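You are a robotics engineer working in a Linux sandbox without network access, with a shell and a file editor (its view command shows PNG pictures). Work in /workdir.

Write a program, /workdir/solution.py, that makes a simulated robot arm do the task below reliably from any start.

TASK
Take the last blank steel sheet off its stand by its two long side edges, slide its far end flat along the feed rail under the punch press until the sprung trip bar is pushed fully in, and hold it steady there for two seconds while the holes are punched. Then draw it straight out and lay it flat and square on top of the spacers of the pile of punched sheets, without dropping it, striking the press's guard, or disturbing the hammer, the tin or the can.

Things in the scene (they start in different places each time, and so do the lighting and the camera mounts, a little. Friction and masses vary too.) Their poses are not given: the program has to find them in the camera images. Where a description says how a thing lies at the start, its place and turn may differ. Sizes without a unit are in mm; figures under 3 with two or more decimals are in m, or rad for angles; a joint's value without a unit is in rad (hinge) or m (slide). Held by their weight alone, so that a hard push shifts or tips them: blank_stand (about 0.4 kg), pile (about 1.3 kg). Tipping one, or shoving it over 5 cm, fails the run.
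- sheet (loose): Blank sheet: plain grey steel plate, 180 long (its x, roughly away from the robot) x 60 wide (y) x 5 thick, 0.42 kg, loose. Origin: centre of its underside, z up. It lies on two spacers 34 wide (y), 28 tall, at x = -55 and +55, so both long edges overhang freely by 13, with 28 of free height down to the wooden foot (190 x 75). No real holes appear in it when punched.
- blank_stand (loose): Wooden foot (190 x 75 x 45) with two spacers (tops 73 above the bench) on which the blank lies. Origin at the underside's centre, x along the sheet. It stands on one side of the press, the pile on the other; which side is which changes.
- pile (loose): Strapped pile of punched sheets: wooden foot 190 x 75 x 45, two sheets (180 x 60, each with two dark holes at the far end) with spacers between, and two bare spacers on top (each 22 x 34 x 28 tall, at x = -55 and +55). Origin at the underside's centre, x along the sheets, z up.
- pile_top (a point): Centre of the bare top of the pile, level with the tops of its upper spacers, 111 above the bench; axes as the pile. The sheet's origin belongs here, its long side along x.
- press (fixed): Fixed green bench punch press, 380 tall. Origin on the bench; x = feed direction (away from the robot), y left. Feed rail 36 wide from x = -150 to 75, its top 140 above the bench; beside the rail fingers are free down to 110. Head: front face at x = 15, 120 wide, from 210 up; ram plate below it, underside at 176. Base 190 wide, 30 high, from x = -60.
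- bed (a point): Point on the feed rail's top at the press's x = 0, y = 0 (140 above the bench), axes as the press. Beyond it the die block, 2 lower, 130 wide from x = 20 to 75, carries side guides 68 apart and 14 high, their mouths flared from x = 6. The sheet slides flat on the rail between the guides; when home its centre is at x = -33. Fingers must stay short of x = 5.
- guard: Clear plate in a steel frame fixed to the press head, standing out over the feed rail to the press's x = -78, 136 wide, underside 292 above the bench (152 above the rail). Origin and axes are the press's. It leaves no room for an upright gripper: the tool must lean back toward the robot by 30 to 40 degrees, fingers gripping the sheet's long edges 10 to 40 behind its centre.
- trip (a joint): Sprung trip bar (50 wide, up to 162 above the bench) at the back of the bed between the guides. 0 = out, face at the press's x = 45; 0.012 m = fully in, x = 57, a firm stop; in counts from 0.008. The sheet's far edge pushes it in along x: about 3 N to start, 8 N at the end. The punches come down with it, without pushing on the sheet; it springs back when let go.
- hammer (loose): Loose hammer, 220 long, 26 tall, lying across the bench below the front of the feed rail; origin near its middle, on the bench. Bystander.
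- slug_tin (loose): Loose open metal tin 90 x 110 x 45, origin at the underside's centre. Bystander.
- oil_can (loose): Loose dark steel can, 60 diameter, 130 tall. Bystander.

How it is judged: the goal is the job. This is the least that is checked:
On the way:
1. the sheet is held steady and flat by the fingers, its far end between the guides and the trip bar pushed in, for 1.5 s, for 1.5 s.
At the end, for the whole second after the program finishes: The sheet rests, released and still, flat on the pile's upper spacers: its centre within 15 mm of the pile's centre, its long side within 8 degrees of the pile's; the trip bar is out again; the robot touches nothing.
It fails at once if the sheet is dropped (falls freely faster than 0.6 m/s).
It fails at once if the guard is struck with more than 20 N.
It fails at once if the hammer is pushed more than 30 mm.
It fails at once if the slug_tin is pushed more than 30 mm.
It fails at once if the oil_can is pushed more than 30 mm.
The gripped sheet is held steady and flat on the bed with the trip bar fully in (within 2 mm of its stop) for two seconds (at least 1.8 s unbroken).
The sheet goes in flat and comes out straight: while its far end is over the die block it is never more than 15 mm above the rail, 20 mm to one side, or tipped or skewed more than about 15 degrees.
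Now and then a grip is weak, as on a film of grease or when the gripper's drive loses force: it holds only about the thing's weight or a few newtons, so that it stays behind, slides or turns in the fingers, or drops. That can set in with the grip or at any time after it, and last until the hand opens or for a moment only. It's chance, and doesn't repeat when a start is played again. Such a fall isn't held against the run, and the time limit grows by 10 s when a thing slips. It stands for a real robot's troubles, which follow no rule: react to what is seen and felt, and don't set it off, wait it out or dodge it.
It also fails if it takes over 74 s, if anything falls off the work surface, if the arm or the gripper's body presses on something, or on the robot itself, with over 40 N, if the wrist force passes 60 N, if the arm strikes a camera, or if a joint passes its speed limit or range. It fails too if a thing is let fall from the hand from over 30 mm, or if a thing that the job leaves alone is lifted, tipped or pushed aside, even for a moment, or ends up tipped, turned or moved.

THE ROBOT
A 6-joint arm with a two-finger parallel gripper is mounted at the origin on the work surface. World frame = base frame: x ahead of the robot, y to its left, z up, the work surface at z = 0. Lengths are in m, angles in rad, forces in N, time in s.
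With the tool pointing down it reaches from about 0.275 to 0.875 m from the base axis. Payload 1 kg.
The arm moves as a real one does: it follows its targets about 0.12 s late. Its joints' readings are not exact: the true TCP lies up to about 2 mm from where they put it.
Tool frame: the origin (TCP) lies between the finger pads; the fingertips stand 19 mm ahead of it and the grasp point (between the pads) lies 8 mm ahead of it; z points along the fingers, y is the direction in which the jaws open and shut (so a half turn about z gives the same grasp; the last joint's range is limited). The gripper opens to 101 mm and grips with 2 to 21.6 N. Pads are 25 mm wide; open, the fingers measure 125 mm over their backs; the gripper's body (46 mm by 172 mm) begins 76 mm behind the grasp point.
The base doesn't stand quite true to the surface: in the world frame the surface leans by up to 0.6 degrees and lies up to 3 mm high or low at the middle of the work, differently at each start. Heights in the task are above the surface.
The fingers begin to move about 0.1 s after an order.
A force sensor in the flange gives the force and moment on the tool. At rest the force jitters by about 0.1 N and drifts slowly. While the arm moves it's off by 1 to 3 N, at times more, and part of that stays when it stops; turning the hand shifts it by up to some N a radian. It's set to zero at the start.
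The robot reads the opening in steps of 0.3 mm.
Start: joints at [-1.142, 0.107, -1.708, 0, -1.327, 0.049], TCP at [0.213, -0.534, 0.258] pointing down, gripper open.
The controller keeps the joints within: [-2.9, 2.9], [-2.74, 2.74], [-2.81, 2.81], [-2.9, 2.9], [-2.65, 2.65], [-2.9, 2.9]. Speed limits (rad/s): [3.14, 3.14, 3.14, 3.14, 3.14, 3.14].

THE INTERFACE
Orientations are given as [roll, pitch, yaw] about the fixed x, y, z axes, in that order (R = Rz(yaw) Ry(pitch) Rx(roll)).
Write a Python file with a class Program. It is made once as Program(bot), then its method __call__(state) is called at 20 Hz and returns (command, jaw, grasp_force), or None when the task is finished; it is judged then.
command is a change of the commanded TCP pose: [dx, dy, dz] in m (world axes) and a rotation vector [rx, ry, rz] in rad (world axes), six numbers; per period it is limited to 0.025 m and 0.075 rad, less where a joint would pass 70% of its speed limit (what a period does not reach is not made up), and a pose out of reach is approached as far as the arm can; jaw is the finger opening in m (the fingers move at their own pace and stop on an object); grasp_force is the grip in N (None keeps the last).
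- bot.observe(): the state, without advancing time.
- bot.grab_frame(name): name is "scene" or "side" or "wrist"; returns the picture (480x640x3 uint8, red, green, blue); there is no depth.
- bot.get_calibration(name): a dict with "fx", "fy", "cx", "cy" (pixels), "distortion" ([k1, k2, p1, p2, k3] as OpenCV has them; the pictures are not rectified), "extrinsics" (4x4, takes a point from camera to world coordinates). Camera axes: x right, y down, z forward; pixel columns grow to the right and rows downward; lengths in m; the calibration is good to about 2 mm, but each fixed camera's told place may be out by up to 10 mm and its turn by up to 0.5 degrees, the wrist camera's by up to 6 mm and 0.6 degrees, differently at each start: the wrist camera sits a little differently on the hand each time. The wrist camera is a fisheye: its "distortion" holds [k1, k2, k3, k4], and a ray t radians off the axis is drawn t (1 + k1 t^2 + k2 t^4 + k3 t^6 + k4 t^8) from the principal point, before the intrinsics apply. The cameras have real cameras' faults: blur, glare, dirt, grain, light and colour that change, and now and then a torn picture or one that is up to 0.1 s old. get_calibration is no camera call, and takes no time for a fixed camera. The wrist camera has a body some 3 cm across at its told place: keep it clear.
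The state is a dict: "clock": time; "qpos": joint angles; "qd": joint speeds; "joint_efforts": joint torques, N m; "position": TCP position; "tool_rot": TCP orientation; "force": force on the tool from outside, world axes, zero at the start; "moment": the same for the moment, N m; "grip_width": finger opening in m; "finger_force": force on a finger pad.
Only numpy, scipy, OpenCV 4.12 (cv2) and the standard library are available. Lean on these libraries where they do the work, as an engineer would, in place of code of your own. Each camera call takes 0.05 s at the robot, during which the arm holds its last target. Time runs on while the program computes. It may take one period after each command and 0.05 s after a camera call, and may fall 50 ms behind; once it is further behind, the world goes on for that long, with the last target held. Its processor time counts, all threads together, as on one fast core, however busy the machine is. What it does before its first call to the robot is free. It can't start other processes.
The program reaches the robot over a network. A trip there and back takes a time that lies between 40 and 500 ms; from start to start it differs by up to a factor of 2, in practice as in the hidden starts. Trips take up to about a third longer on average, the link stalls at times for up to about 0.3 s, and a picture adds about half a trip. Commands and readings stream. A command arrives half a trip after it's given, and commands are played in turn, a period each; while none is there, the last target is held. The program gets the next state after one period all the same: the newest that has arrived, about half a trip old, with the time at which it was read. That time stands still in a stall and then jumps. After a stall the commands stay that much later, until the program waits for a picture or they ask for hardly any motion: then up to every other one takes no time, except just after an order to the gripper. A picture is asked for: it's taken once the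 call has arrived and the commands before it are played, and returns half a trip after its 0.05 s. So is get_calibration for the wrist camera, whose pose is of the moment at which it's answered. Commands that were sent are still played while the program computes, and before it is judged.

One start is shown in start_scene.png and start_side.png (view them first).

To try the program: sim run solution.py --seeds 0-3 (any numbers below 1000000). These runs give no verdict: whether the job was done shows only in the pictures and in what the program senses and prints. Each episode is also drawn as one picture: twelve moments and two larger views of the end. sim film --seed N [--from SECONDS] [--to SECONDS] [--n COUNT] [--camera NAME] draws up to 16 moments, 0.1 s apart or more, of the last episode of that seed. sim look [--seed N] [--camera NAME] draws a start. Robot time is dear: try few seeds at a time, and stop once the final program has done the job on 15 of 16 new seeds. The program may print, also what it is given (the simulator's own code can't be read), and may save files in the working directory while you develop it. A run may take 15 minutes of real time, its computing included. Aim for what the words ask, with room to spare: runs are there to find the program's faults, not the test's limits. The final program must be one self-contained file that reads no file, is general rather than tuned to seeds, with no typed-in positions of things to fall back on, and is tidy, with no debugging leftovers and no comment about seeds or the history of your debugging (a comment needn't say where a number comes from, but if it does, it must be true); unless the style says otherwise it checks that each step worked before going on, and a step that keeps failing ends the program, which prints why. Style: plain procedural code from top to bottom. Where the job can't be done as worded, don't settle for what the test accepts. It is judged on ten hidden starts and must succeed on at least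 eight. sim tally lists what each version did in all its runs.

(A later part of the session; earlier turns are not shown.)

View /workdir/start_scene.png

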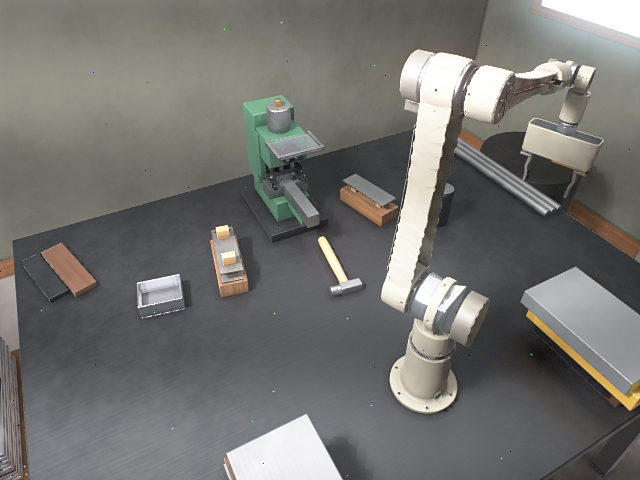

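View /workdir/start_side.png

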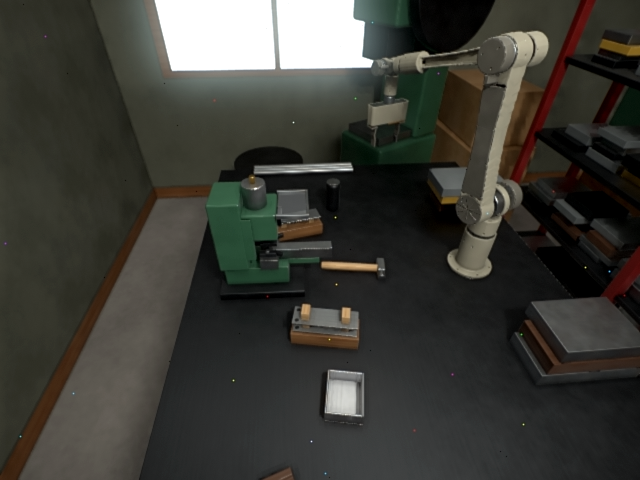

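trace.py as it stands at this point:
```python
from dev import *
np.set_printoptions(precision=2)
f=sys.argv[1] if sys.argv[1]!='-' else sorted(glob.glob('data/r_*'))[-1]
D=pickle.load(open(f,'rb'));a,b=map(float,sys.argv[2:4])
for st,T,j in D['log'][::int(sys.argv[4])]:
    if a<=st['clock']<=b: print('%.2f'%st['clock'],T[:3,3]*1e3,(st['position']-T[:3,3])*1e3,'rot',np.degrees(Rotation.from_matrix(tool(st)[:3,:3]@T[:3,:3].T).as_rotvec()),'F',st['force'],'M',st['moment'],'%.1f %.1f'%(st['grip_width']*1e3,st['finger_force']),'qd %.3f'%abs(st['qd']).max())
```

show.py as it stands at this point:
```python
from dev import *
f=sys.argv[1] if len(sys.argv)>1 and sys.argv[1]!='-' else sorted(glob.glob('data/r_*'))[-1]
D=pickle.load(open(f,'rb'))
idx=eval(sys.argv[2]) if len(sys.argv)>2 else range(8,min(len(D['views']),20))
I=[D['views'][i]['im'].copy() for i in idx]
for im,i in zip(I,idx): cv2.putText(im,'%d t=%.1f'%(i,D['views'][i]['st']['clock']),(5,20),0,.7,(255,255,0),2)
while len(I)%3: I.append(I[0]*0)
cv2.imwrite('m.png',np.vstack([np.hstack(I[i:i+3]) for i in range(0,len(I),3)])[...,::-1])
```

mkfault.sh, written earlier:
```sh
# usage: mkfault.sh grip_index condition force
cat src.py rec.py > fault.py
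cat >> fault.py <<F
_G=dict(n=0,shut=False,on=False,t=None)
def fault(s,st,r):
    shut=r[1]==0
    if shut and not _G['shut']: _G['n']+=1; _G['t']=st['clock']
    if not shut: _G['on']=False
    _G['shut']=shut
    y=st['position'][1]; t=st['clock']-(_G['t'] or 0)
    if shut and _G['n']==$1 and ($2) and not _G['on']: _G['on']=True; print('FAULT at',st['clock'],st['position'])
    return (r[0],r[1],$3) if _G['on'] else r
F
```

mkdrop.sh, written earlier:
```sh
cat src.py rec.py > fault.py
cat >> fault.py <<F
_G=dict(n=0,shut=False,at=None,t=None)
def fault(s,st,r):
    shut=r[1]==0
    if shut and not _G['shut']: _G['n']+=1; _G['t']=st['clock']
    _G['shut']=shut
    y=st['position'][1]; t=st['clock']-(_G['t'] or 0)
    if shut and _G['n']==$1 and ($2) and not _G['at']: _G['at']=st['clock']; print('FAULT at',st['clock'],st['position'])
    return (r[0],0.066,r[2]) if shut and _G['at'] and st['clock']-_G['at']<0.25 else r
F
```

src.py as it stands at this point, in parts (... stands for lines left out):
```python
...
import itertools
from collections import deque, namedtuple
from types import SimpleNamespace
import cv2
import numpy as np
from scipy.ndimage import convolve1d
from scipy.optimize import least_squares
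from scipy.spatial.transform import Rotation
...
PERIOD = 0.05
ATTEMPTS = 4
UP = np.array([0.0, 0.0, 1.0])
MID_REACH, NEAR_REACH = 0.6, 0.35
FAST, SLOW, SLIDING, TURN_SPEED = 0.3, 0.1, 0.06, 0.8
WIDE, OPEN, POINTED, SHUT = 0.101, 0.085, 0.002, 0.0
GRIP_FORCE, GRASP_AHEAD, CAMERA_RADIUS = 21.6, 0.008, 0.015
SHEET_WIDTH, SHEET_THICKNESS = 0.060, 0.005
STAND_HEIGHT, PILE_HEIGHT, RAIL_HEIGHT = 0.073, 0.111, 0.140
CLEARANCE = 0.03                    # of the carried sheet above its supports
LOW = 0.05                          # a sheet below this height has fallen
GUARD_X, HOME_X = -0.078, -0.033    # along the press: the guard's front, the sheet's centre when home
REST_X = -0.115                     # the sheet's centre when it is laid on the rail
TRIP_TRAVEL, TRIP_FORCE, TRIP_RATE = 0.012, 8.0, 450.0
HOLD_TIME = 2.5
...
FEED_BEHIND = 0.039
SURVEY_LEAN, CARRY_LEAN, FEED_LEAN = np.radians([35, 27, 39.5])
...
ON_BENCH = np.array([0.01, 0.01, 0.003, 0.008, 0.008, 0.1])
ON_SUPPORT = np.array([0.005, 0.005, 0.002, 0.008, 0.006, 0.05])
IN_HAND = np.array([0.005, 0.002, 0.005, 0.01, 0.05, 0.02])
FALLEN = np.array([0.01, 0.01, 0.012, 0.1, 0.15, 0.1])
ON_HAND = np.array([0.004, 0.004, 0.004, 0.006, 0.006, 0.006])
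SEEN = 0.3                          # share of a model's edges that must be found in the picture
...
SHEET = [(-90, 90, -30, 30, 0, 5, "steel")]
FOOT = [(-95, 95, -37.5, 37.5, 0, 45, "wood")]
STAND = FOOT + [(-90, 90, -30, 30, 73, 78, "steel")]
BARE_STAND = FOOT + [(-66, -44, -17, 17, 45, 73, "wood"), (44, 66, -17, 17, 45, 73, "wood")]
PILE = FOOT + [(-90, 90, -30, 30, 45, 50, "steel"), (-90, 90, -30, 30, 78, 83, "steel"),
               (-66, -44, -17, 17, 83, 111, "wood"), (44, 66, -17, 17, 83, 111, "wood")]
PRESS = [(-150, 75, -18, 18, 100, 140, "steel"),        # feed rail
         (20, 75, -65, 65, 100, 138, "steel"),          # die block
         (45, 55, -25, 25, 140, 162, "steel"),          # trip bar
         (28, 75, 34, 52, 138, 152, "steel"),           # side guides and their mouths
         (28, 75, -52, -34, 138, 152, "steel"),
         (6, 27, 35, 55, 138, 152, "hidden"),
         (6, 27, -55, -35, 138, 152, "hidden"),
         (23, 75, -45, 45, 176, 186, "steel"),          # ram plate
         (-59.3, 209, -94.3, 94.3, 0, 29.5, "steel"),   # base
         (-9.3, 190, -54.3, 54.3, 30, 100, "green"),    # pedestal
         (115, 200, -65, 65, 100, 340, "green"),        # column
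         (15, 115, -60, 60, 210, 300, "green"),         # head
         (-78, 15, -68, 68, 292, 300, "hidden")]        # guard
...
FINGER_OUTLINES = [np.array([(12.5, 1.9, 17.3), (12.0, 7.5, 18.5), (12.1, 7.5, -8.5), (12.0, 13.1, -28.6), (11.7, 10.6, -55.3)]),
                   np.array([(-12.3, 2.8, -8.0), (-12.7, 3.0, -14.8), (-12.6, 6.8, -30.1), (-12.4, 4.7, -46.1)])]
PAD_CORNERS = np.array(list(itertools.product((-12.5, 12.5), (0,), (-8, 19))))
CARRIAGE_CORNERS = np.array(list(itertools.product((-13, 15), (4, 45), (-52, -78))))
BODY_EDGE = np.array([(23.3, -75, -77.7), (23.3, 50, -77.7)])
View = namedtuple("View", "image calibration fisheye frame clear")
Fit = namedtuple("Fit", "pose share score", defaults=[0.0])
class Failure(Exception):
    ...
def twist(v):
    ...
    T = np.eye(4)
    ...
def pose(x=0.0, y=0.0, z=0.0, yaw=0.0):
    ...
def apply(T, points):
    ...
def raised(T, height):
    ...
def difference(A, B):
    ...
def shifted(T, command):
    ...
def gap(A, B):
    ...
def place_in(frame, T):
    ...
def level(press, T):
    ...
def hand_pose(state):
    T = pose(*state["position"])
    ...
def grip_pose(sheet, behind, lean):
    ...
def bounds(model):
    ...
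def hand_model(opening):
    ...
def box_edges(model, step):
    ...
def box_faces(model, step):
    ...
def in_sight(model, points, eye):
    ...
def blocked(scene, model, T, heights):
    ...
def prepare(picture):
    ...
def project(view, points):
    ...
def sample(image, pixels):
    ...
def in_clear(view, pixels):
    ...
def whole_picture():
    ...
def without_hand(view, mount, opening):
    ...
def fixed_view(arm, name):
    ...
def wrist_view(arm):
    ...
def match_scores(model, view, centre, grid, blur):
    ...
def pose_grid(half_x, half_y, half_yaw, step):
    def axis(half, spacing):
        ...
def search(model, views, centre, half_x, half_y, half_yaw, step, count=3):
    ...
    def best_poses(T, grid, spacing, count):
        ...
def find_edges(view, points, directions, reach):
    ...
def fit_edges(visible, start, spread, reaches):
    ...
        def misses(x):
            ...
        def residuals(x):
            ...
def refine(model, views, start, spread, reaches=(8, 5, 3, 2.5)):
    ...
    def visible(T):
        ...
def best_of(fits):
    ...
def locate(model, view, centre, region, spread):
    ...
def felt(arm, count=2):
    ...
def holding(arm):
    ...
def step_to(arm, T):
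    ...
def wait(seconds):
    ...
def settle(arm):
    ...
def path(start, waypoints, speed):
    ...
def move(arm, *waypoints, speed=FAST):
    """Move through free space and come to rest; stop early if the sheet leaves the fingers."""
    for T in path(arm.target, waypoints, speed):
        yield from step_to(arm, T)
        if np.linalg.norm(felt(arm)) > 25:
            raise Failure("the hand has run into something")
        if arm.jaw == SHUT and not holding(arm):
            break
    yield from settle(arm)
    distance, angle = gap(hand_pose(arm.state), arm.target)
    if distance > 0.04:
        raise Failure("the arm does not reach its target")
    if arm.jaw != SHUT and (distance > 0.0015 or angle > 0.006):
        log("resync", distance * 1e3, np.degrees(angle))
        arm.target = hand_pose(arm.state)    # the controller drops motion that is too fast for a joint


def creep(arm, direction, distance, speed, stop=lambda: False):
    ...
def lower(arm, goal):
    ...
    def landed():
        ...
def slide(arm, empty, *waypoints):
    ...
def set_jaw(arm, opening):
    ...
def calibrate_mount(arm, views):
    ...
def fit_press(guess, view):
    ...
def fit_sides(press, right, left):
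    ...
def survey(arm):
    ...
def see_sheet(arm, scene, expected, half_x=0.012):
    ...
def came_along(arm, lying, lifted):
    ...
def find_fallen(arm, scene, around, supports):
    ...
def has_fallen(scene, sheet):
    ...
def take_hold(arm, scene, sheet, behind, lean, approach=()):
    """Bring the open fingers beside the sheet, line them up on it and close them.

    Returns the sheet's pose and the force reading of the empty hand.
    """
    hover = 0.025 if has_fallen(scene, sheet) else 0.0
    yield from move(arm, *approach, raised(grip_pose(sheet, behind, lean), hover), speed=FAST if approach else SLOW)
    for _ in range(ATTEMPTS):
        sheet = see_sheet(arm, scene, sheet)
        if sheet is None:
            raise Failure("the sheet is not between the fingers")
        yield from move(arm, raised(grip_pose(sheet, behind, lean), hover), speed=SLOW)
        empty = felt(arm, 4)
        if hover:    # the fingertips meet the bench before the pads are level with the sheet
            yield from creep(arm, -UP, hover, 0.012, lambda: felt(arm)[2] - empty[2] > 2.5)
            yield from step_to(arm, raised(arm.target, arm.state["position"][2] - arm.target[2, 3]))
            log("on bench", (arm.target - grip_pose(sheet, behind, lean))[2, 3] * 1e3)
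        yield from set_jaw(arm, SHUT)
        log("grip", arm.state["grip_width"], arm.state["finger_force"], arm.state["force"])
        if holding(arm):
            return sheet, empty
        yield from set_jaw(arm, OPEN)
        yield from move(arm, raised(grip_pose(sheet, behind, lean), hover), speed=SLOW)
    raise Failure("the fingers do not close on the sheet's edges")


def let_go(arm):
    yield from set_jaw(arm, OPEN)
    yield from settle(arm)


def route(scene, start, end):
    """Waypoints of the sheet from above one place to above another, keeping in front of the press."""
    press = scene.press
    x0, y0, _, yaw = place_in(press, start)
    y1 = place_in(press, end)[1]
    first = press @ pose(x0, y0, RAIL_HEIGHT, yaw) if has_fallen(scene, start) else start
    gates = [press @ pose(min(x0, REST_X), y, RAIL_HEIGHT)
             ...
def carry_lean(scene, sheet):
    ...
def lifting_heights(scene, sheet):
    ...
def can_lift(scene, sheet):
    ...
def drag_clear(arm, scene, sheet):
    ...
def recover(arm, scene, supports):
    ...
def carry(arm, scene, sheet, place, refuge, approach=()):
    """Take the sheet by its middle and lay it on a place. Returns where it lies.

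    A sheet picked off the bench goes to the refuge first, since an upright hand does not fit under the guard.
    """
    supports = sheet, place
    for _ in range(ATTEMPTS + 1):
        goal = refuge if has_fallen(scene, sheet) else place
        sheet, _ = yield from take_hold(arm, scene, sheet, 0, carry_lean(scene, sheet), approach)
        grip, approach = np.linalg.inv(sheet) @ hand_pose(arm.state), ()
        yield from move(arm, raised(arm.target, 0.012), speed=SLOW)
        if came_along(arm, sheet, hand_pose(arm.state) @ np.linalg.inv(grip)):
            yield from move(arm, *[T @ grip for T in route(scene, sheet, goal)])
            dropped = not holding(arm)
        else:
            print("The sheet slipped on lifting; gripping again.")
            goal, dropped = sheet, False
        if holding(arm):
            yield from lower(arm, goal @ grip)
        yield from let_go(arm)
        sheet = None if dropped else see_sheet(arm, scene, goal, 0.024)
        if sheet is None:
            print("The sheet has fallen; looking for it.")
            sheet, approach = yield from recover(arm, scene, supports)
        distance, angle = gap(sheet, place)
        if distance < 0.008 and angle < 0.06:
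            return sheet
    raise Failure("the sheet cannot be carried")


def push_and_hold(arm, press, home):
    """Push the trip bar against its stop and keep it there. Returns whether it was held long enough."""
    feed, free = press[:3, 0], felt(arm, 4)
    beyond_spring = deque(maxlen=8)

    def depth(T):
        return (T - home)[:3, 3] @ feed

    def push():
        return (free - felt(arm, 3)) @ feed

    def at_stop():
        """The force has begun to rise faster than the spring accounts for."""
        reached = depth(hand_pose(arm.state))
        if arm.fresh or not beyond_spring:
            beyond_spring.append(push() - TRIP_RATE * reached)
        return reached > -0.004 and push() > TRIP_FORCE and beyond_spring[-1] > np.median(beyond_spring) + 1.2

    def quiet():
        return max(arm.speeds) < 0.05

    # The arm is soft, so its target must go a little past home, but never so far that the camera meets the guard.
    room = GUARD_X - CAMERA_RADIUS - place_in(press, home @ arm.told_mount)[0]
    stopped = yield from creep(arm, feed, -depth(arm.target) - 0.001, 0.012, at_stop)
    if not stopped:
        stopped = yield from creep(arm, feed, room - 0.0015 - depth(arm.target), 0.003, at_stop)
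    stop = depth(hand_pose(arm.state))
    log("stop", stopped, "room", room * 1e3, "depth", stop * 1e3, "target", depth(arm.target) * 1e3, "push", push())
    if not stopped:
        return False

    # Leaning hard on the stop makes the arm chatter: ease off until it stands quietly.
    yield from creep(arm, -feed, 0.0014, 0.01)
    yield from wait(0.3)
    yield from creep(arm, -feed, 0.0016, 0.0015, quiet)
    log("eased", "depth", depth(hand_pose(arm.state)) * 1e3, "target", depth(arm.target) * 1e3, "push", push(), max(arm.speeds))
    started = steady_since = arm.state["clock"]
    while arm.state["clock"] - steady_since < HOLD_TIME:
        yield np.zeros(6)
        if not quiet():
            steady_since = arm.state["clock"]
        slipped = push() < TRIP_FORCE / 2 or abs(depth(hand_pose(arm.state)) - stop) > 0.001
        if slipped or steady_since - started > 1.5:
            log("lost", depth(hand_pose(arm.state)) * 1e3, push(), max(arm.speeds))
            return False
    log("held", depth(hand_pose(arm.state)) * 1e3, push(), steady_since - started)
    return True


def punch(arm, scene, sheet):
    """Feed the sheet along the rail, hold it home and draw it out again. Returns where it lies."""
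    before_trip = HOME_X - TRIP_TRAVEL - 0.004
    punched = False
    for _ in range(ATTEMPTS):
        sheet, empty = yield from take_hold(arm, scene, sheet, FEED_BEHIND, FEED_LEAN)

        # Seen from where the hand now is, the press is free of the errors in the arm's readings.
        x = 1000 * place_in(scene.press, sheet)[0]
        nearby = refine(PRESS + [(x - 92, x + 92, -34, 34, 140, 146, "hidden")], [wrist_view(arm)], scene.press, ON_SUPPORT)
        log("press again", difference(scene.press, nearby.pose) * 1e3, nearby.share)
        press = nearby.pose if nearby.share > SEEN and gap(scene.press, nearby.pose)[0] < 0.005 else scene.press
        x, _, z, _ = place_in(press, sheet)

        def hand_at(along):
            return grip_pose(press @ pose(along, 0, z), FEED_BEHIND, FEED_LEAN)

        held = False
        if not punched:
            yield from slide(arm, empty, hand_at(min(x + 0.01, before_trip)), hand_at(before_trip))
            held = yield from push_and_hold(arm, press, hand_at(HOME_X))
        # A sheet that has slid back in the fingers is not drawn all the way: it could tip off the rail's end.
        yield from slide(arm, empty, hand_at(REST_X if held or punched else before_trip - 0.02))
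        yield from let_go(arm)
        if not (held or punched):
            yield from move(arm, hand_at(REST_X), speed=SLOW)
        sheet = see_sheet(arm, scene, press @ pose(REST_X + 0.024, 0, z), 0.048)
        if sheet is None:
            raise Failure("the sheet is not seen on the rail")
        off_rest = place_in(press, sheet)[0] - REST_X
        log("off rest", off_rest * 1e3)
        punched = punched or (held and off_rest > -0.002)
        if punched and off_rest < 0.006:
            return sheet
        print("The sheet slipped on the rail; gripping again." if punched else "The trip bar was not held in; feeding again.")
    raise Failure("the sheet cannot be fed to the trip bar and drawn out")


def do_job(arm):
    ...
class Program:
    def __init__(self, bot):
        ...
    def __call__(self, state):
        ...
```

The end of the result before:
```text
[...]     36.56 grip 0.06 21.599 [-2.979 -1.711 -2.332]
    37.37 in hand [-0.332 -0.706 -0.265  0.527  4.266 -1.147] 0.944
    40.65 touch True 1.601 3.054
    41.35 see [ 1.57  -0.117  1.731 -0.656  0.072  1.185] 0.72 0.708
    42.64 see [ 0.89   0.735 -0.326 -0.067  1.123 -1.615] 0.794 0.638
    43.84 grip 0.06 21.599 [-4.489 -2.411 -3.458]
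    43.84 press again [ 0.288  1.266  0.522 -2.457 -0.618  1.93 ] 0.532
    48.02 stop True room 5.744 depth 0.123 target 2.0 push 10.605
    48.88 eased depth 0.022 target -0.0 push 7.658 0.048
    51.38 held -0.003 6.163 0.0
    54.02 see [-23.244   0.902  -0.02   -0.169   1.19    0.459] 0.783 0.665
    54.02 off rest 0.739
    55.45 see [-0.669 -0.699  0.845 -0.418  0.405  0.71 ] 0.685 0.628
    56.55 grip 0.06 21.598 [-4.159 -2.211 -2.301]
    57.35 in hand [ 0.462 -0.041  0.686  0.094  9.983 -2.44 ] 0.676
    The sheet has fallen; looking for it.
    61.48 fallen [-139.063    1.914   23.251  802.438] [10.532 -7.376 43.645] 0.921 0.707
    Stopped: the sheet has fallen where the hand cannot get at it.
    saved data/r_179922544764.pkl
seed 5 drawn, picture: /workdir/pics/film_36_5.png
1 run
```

```bash
cd /workdir; python3 - <<'E'
import pickle
for t,m in pickle.load(open('data/r_179922535106.pkl','rb'))['msgs'][4:]: print('%.2f'%t,*m)
E
python3 trace.py data/r_179922544764.pkl 56.5 59.2 2 | cut -c1-175; python3 show.py data/r_179922535106.pkl 'range(-6,0)'; mv m.png m0.png; python3 show.py data/r_179922544764.pkl 'range(-3,0)'; python3 -c "
import cv2,numpy as np;cv2.imwrite('m.png',np.vstack([cv2.imread('m0.png'),cv2.imread('m.png')]))"
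```

View /workdir/m.png

```text
7.11 press [ 6.54214175e-01 -3.38042521e-02  5.32414392e-04] 0.581 sheet [ 0.6535741  -0.27501216  0.07199483] 0.58 pile [0.61230775 0.23593329 0.00206044] 0.668
12.51 see [ 2.25899825 -2.20771098  1.68392897 -0.13811026 -0.14067478 14.69718526] 0.741 0.985
13.64 grip 0.06 21.596 [ 2.70466121 -0.33186304  0.3153781 ]
14.49 in hand [-1.31209205  0.26622946 -0.82444774  0.89584556 -5.76906043 -0.33842694] 1.0
18.10 touch True 0.863 2.612
18.80 see [ 0.64473224 -0.09195579  0.57390324  0.12590854 -0.43108953  1.11037253] 0.715 0.91
20.12 see [-0.47374804  1.07895008  0.75998519 -0.23999159  0.28484082 -5.62529142] 0.784 0.606
21.23 grip 0.06 21.6 [ 1.96129509 -0.96112868  0.01098687]
21.23 press again [ 0.8413854   1.0165662  -0.47142955  0.84621195 -0.61736607 -0.53761438] 0.509
25.44 stop True room 5.746 depth 0.105 target 2.0 push 10.879
25.89 eased depth 0.046 target 0.6 push 8.442 0.038
27.44 lost 0.058 8.822 0.051
30.74 see [23.08067963 -2.00398835  0.05092819  0.0353622   0.88281834 -0.76361935] 0.792 0.678
30.74 off rest 47.164
31.98 see [-0.07724573 -0.53512216 -0.41868931  0.22177327  1.10886483  1.3973019 ] 0.741 0.0
31.98 see [11.91330471 -1.75061934 -0.18757529  0.16504081  1.19385587  1.77204946] 0.754 0.173
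56.50 [508.56 -12.72 147.82] [ 0.11  0.09 -0.06] rot [ 0.02 -0.   -0.01] F [-4.06 -2.14 -2.34] M [-0.14  0.59  0.16] 59.7 21.6 qd 0.009
56.60 [508.56 -12.72 153.1 ] [ 0.11  0.09 -5.33] rot [ 0.02 -0.   -0.01] F [-4.02 -1.94 -2.17] M [-0.18  0.59  0.13] 59.7 21.6 qd 0.004
56.70 [508.56 -12.72 159.2 ] [  0.11   0.09 -11.43] rot [ 0.02 -0.01 -0.01] F [-3.58 -2.46 -2.58] M [-0.18  0.57  0.12] 59.7 21.6 qd 0.003
56.80 [508.56 -12.72 159.82] [ -1.85  -0.02 -12.02] rot [ 0.03  0.3  -0.05] F [-3.2  -2.51 -4.03] M [-0.19  0.61  0.11] 59.7 21.6 qd 0.170
56.90 [508.56 -12.72 159.82] [-4.7  -0.17 -9.23] rot [ 0.01  0.75 -0.07] F [-4.38 -2.27 -5.28] M [-0.19  0.96  0.1 ] 59.7 21.6 qd 0.089
57.00 [508.56 -12.72 159.82] [-1.48 -0.01 -2.67] rot [ 0.01  0.19 -0.01] F [-3.37 -1.98 -4.47] M [-0.17  0.8   0.14] 59.7 21.6 qd 0.065
57.10 [508.56 -12.72 159.82] [-0.13  0.03 -0.27] rot [ 0.01  0.01 -0.01] F [-3.72 -2.   -5.47] M [-0.17  0.81  0.13] 59.7 21.6 qd 0.034
57.20 [508.56 -12.72 159.82] [-1.58 -0.04 -1.82] rot [ 0.02  0.27 -0.04] F [-4.52 -2.58 -6.3 ] M [-0.19  0.94  0.12] 59.7 21.6 qd 0.008
57.30 [508.56 -12.72 159.82] [-0.48  0.03 -0.63] rot [ 0.02  0.07 -0.02] F [-3.93 -2.5  -5.23] M [-0.19  0.84  0.13] 59.7 21.6 qd 0.029
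57.59 [508.56 -12.95 161.2 ] [1.66 0.48 0.52] rot [ 0.05 -0.29 -0.03] F [-4.59 -2.7  -2.56] M [-0.12  0.67  0.14] 58.7 21.6 qd 0.062
57.69 [508.56 -12.95 161.2 ] [5.85 0.26 5.46] rot [ 0.01 -1.   -0.03] F [-3.82 -3.88  1.53] M [-0.23  0.3   0.04] 37.2 1.8 qd 0.175
57.79 [508.56 -12.95 161.2 ] [ 5.23 -0.11  5.75] rot [-0.04 -0.85  0.03] F [-4.17 -2.76 -0.33] M [-0.25  0.46  0.1 ] 9.5 0.9 qd 0.152
57.89 [508.56 -12.95 161.2 ] [4.57 0.1  5.73] rot [-0.01 -0.73  0.03] F [-4.1  -2.22  0.26] M [-0.23  0.42  0.11] 1.3 1.1 qd 0.010
57.99 [508.56 -12.95 161.2 ] [4.43 0.22 5.64] rot [-0.   -0.74  0.04] F [-3.76 -2.45  1.64] M [-0.21  0.24  0.12] 0.3 1.9 qd 0.010
58.09 [508.56 -12.95 161.2 ] [4.32 0.19 5.57] rot [-0.   -0.75  0.04] F [-3.57 -2.56  3.03] M [-0.23  0.12  0.13] 0.3 2.6 qd 0.004
58.19 [508.56 -12.95 161.2 ] [4.29 0.19 5.52] rot [-0.   -0.75  0.04] F [-3.86 -2.7   3.99] M [-0.21  0.05  0.12] 0.3 3.1 qd 0.006
58.29 [508.56 -12.95 161.2 ] [4.29 0.19 5.52] rot [-0.   -0.75  0.04] F [-4.07 -2.48  4.57] M [-0.22  0.05  0.12] 0.3 3.2 qd 0.003
58.39 [508.56 -12.95 161.2 ] [4.29 0.19 5.52] rot [-0.   -0.75  0.04] F [-3.98 -2.61  4.13] M [-0.22  0.04  0.11] 0.3 3.2 qd 0.003
58.49 [508.56 -12.95 161.2 ] [4.28 0.19 5.52] rot [-0.   -0.75  0.04] F [-3.86 -2.34  4.05] M [-0.23  0.04  0.11] 0.7 3.2 qd 0.010
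58.59 [508.56 -12.95 161.2 ] [4.31 0.62 5.52] rot [ 0.06 -0.76  0.04] F [-3.79 -1.49  4.38] M [-0.04  0.05  0.21] 10.4 3.2 qd 0.006
58.69 [508.56 -12.95 161.2 ] [ 4.15 -0.14  5.39] rot [-0.07 -0.73  0.07] F [-2.87 -4.    3.15] M [-0.59  0.05 -0.07] 24.1 2.4 qd 0.073
58.79 [508.56 -12.95 161.2 ] [3.04 0.44 3.9 ] rot [ 0.1  -0.53 -0.06] F [-2.95 -0.97  0.1 ] M [0.01 0.22 0.19] 38.5 0.9 qd 0.109
58.89 [508.56 -12.95 161.2 ] [-3.92 -0.2  -4.36] rot [ 0.11  0.65 -0.16] F [-3.51 -1.19 -3.36] M [0.05 0.67 0.2 ] 52.5 0.7 qd 0.080
58.99 [508.56 -12.95 161.2 ] [-4.44 -0.39 -5.36] rot [ 0.03  0.71 -0.09] F [-3.93 -3.2  -2.3 ] M [-0.23  0.56  0.07] 66.8 0.0 qd 0.043
59.09 [508.56 -12.95 161.2 ] [-3.69 -0.14 -4.5 ] rot [ 0.02  0.58 -0.04] F [-3.75 -2.67 -1.43] M [-0.2   0.55  0.12] 80.5 0.0 qd 0.028
59.19 [508.56 -12.95 161.2 ] [-4.7  -0.06 -5.83] rot [ 0.03  0.76 -0.05] F [-4.04 -1.77 -2.18] M [-0.16  0.59  0.12] 84.4 0.0 qd 0.017
```

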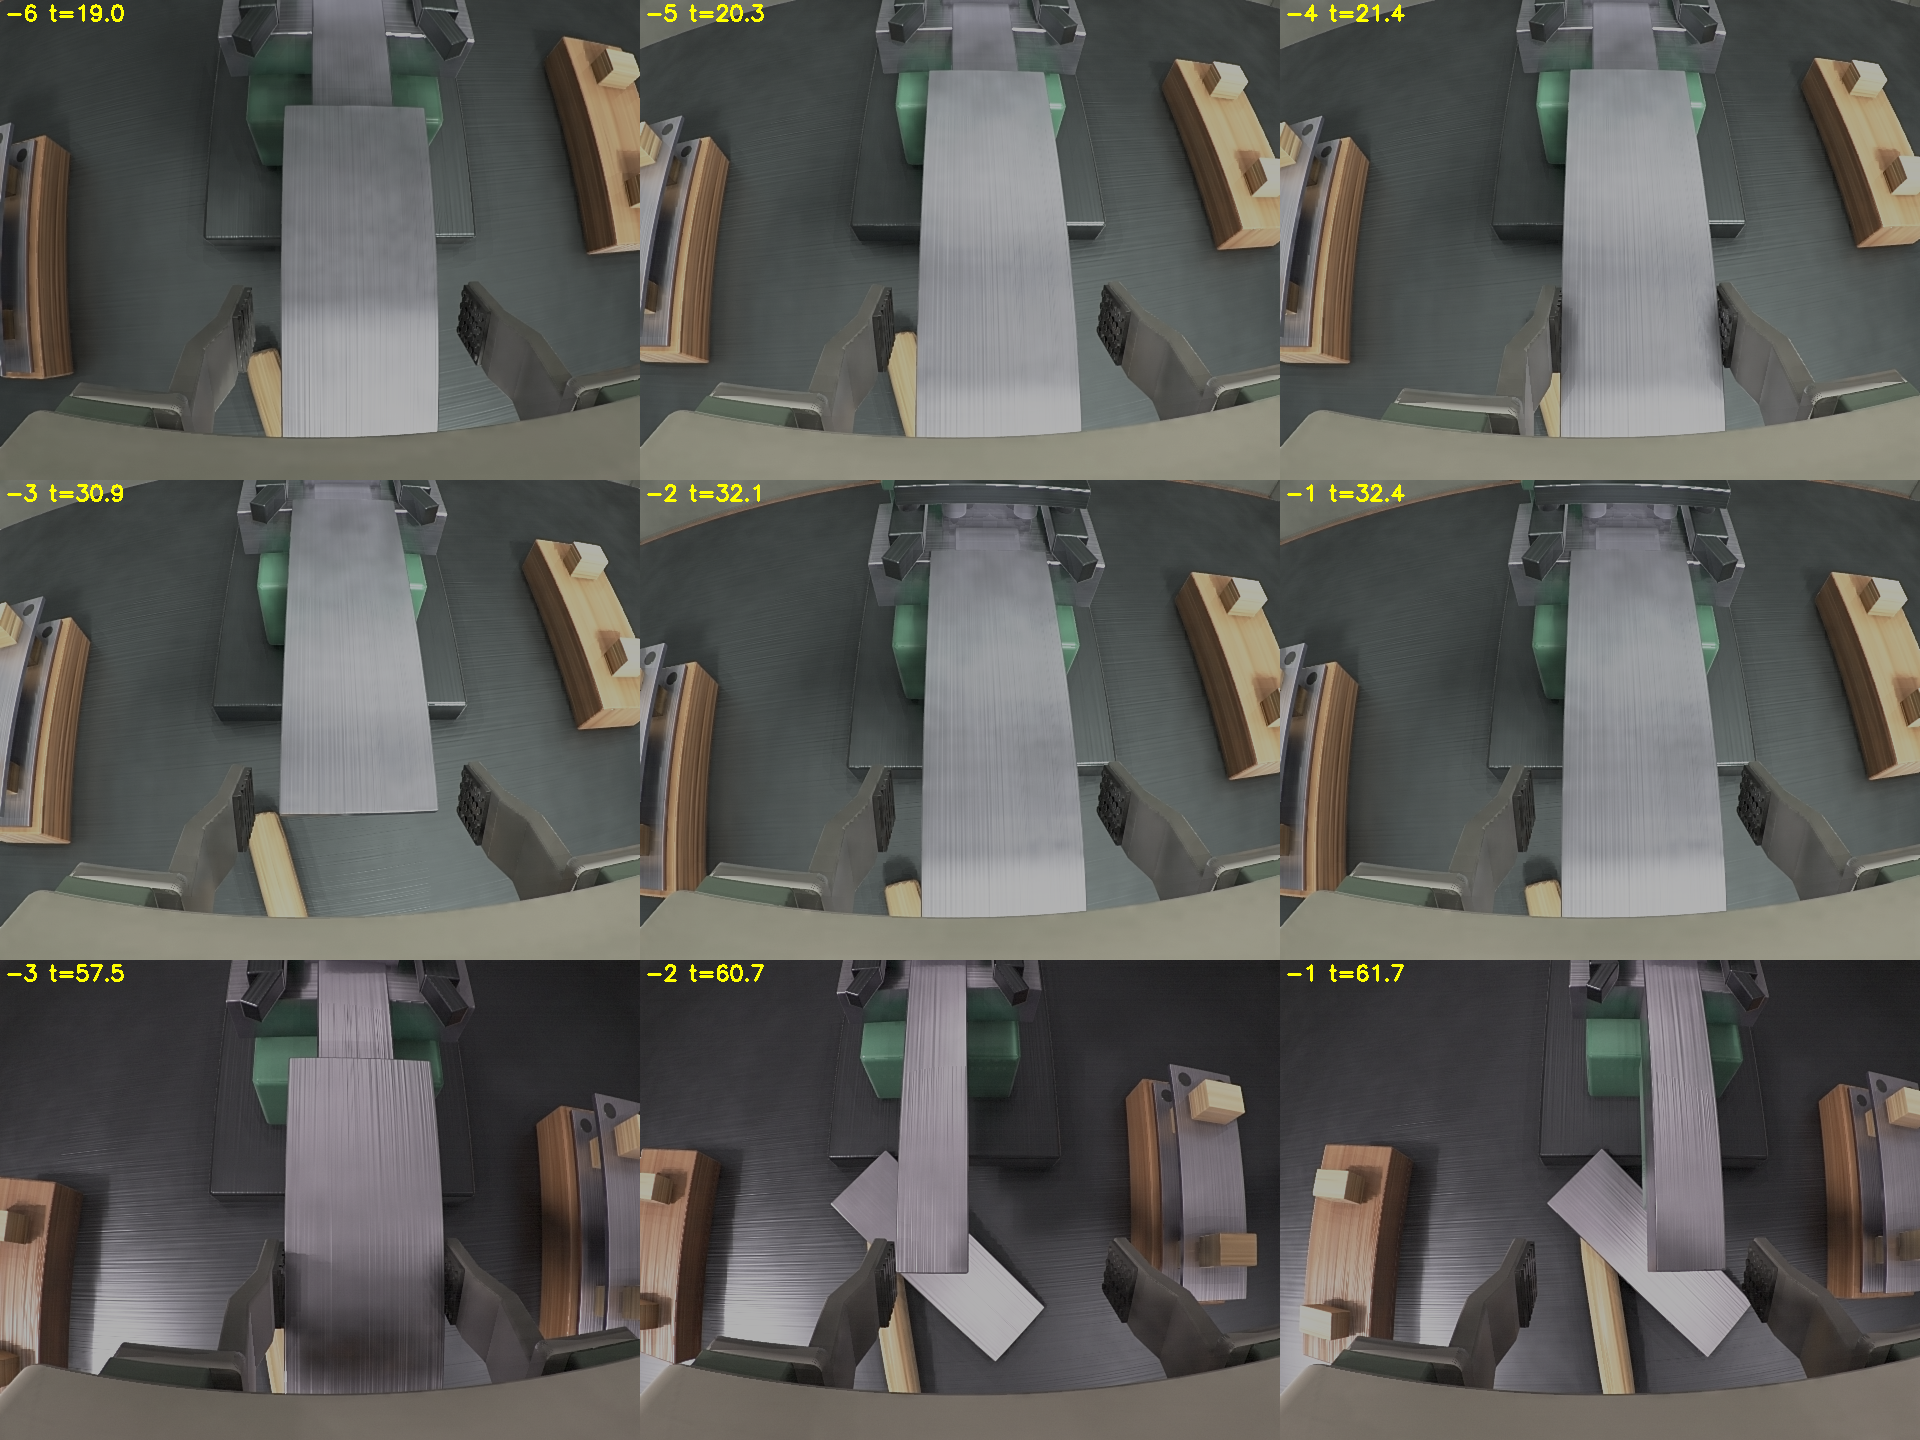

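```bash
cd /workdir; python3 - <<'E'
s=open('src.py').read()
def rep(a,b):
    global s
    assert s.count(a)==1,(a,s.count(a)); s=s.replace(a,b)
rep('''        if arm.jaw == SHUT and not holding(arm):
            break
''','''        if arm.jaw == SHUT and not holding(arm):
            return
''')
rep('''def let_go(arm):
    yield from set_jaw(arm, OPEN)
''','''def let_go(arm):
    """Open the fingers. If they have shut on nothing they may be resting on the sheet, so they rise first."""
    if not holding(arm):
        yield from creep(arm, UP, 0.015, SLOW)
        yield from settle(arm)
    yield from set_jaw(arm, OPEN)
''')
rep('''        yield from set_jaw(arm, OPEN)
        yield from move(arm, raised(grip_pose(sheet, behind, lean), hover), speed=SLOW)
    raise''','''        yield from let_go(arm)
    raise''')
rep('''        sheet = see_sheet(arm, scene, sheet)
        if sheet is None:
            raise Failure("the sheet is not between the fingers")
''','''        seen = see_sheet(arm, scene, sheet)    # over the die block the sheet's far end may not show
        if seen is not None and gap(seen, sheet)[0] < (0.015 if hover else 0.007):
            sheet = seen
''')
rep("raised(arm.target, 0.012), speed=SLOW)\n        if came","raised(arm.target, 0.009), speed=SLOW)\n        if came")
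a=s.index("    # Leaning hard on");b=s.index("def punch")
s=s[:a]+'''    # Leaning hard on the stop makes the arm chatter: ease off until it stands quietly.
    yield from creep(arm, -feed, 0.0016, 0.01)
    yield from wait(0.2)
    started = steady_since = arm.state["clock"]
    while arm.state["clock"] - steady_since < HOLD_TIME:
        if max(arm.speeds) > 0.035:
            steady_since = arm.state["clock"]
            yield from creep(arm, -feed, 0.00007, 0.0014)
        else:
            yield np.zeros(6)
        slipped = felt_push(8) < TRIP_FORCE / 2 or abs(depth(hand_pose(arm.state)) - stop) > 0.0012
        if slipped or steady_since - started > 3.0:
            log("lost", depth(hand_pose(arm.state)) * 1e3, felt_push(8), max(arm.speeds))
            return False
    log("held", "depth", depth(hand_pose(arm.state)) * 1e3, "target", depth(arm.target) * 1e3, felt_push(8), steady_since - started)
    return True


'''+s[b:]
rep('''    def push():
        return (free - felt(arm, 3)) @ feed
''','''    def felt_push(count=3):
        return (free - felt(arm, count)) @ feed
''')
s=s.replace(" push()"," felt_push()").replace("(push()","(felt_push()")
rep('''    def quiet():
        return max(arm.speeds) < 0.05

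''','')
rep('''        sheet = see_sheet(arm, scene, press @ pose(REST_X + 0.024, 0, z), 0.048)
        if sheet is None:
            raise Failure("the sheet is not seen on the rail")
''','''        on_rail = press @ pose(REST_X + 0.024, 0, z)
        sheet = see_sheet(arm, scene, on_rail, 0.048)
        if sheet is None:    # from further back its near end shows against the bench
            yield from move(arm, raised(hand_at(REST_X - 0.025), 0.02), speed=SLOW)
            sheet = see_sheet(arm, scene, on_rail, 0.048)
        if sheet is None:
            raise Failure("the sheet is not seen on the rail")
''')
open('src.py','w').write(s)
E
sh mkdrop.sh 3 "abs(y)>0.08" ; sim run fault.py --seeds 4 >o; sed -n '1,2p;14,$p' o; sh mkfault.sh 3 "t>1.15" 2.0; sed -i 's/return (r\[0\],r\[1\],2.0)/return (r[0],0.062 if st["clock"]-_G["t"]<1.3 else r[1],21.6)/' fault.py; sim run fault.py --seeds 5 >o; sed -n '1,2p;14,$p' o
```

```text
seed 4: ran (63.53 s, 3.7 s of it while the program computed)
  peaks (forces smoothed over 0.04 s; joint_speed as a share of its limit): {'wrist_N': 22.56, 'joint_speed': 0.58}
    20.38 see [-0.236  1.061  0.59  -0.185  0.233 -5.662] 0.785 0.654
    21.44 grip 0.06 21.6 [ 1.819 -1.259  0.115]
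    21.44 press again [ 0.717  1.119 -0.493  1.693 -0.776 -0.447] 0.507
    25.80 stop True room 5.746 depth 0.166 target 2.45 push 12.393
    29.20 held depth -0.072 target 0.08 6.297 0.5
    32.30 see [-23.852   2.444   0.157  -0.134   0.367   1.534] 0.789 0.617
    32.30 off rest 0.023
    33.62 see [ 0.582 -1.107 -0.19   0.339 -0.278  4.89 ] 0.712 0.985
    34.73 grip 0.06 21.598 [ 2.021 -0.689 -0.043]
    35.53 in hand [-0.053 -0.025  0.199  0.007 -4.914 -0.739] 0.851
    FAULT at 36.5083 [0.548 0.081 0.181]
    The sheet has fallen; looking for it.
    40.75 fallen [-106.987  179.634    5.436   22.264] [-1.183  0.069 -4.605] 1.0 0.794
    Dragging the sheet clear.
    50.27 fallen [-218.205  178.016    4.743   47.196] [-2.193  0.143 -3.176] 0.984 0.875
    52.90 see [ 0.336  1.4   -0.778  0.223 -0.19   5.216] 0.805 0.964
    55.08 on bench 11.773
    55.52 grip 0.06 21.636 [ 3.545 -0.587  0.897]
    56.27 in hand [ 0.37   0.012  0.619 -0.087 -2.566 -0.296] 0.948
    59.84 touch True -1.828 3.037
    60.54 see [ 1.607  0.028 -1.862  0.704 -0.291  0.576] 0.752 0.909
    61.93 see [ 1.74  -0.152 -0.727  0.561  0.003 -0.452] 0.8 0.668
    Done: the sheet is punched and lies on the pile.
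    saved data/r_179922557535.pkl
seed 4 drawn, picture: /workdir/pics/film_37_4.png
1 run
seed 5: ran (43.0 s, 2.92 s of it while the program computed)
  peaks (forces smoothed over 0.04 s; joint_speed as a share of its limit): {'wrist_N': 22.17, 'joint_speed': 0.55}
    17.88 see [ 1.038  0.776 -0.681  0.069  1.127 -1.053] 0.793 0.629
    19.09 grip 0.06 21.6 [-4.468 -2.074 -3.435]
    19.09 press again [ 0.346  1.262  0.544 -2.895 -1.275  0.718] 0.53
    23.32 stop True room 5.744 depth 0.216 target 2.15 push 11.553
    26.23 held depth 0.205 target 0.48 7.643 0.0
    28.88 see [-23.64    0.866  -0.045  -0.042   1.238   0.918] 0.775 0.646
    28.88 off rest 0.345
    30.36 see [-0.714 -0.624  0.811 -0.425  0.355  1.057] 0.691 0.622
    31.46 grip 0.06 21.599 [-3.686 -2.131 -2.165]
    FAULT at 32.1583 [ 0.507 -0.012  0.155]
    32.31 in hand [ 0.827 -0.041 -2.738 -0.783 -7.239  1.301] 0.229
    32.31 in hand [ 0.64  -0.159 -7.308 -0.117  5.795  1.551] 0.634
    The sheet slipped on lifting; gripping again.
    33.03 touch True 13.96 8.306
    33.73 see [-4.421 -0.013  0.149 -0.31   0.354  1.318] 0.695 0.722
    34.59 see [ 0.867  0.42   0.639 -0.291  0.291  0.003] 0.716 0.622
    35.70 grip 0.06 21.599 [-3.83  -2.524 -2.129]
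    36.50 in hand [-0.516 -0.095 -0.367  0.165  8.291 -2.838] 0.676
    39.19 touch True 2.518 2.523
    39.89 see [ 0.746 -0.929  0.782 -0.177 -0.431 -1.718] 0.743 0.896
    41.29 see [ 0.473 -1.723  0.757 -0.308 -0.259 -2.76 ] 0.779 0.937
    Done: the sheet is punched and lies on the pile.
    saved data/r_179922562359.pkl
seed 5 drawn, picture: /workdir/pics/film_38_5.png
1 run
```

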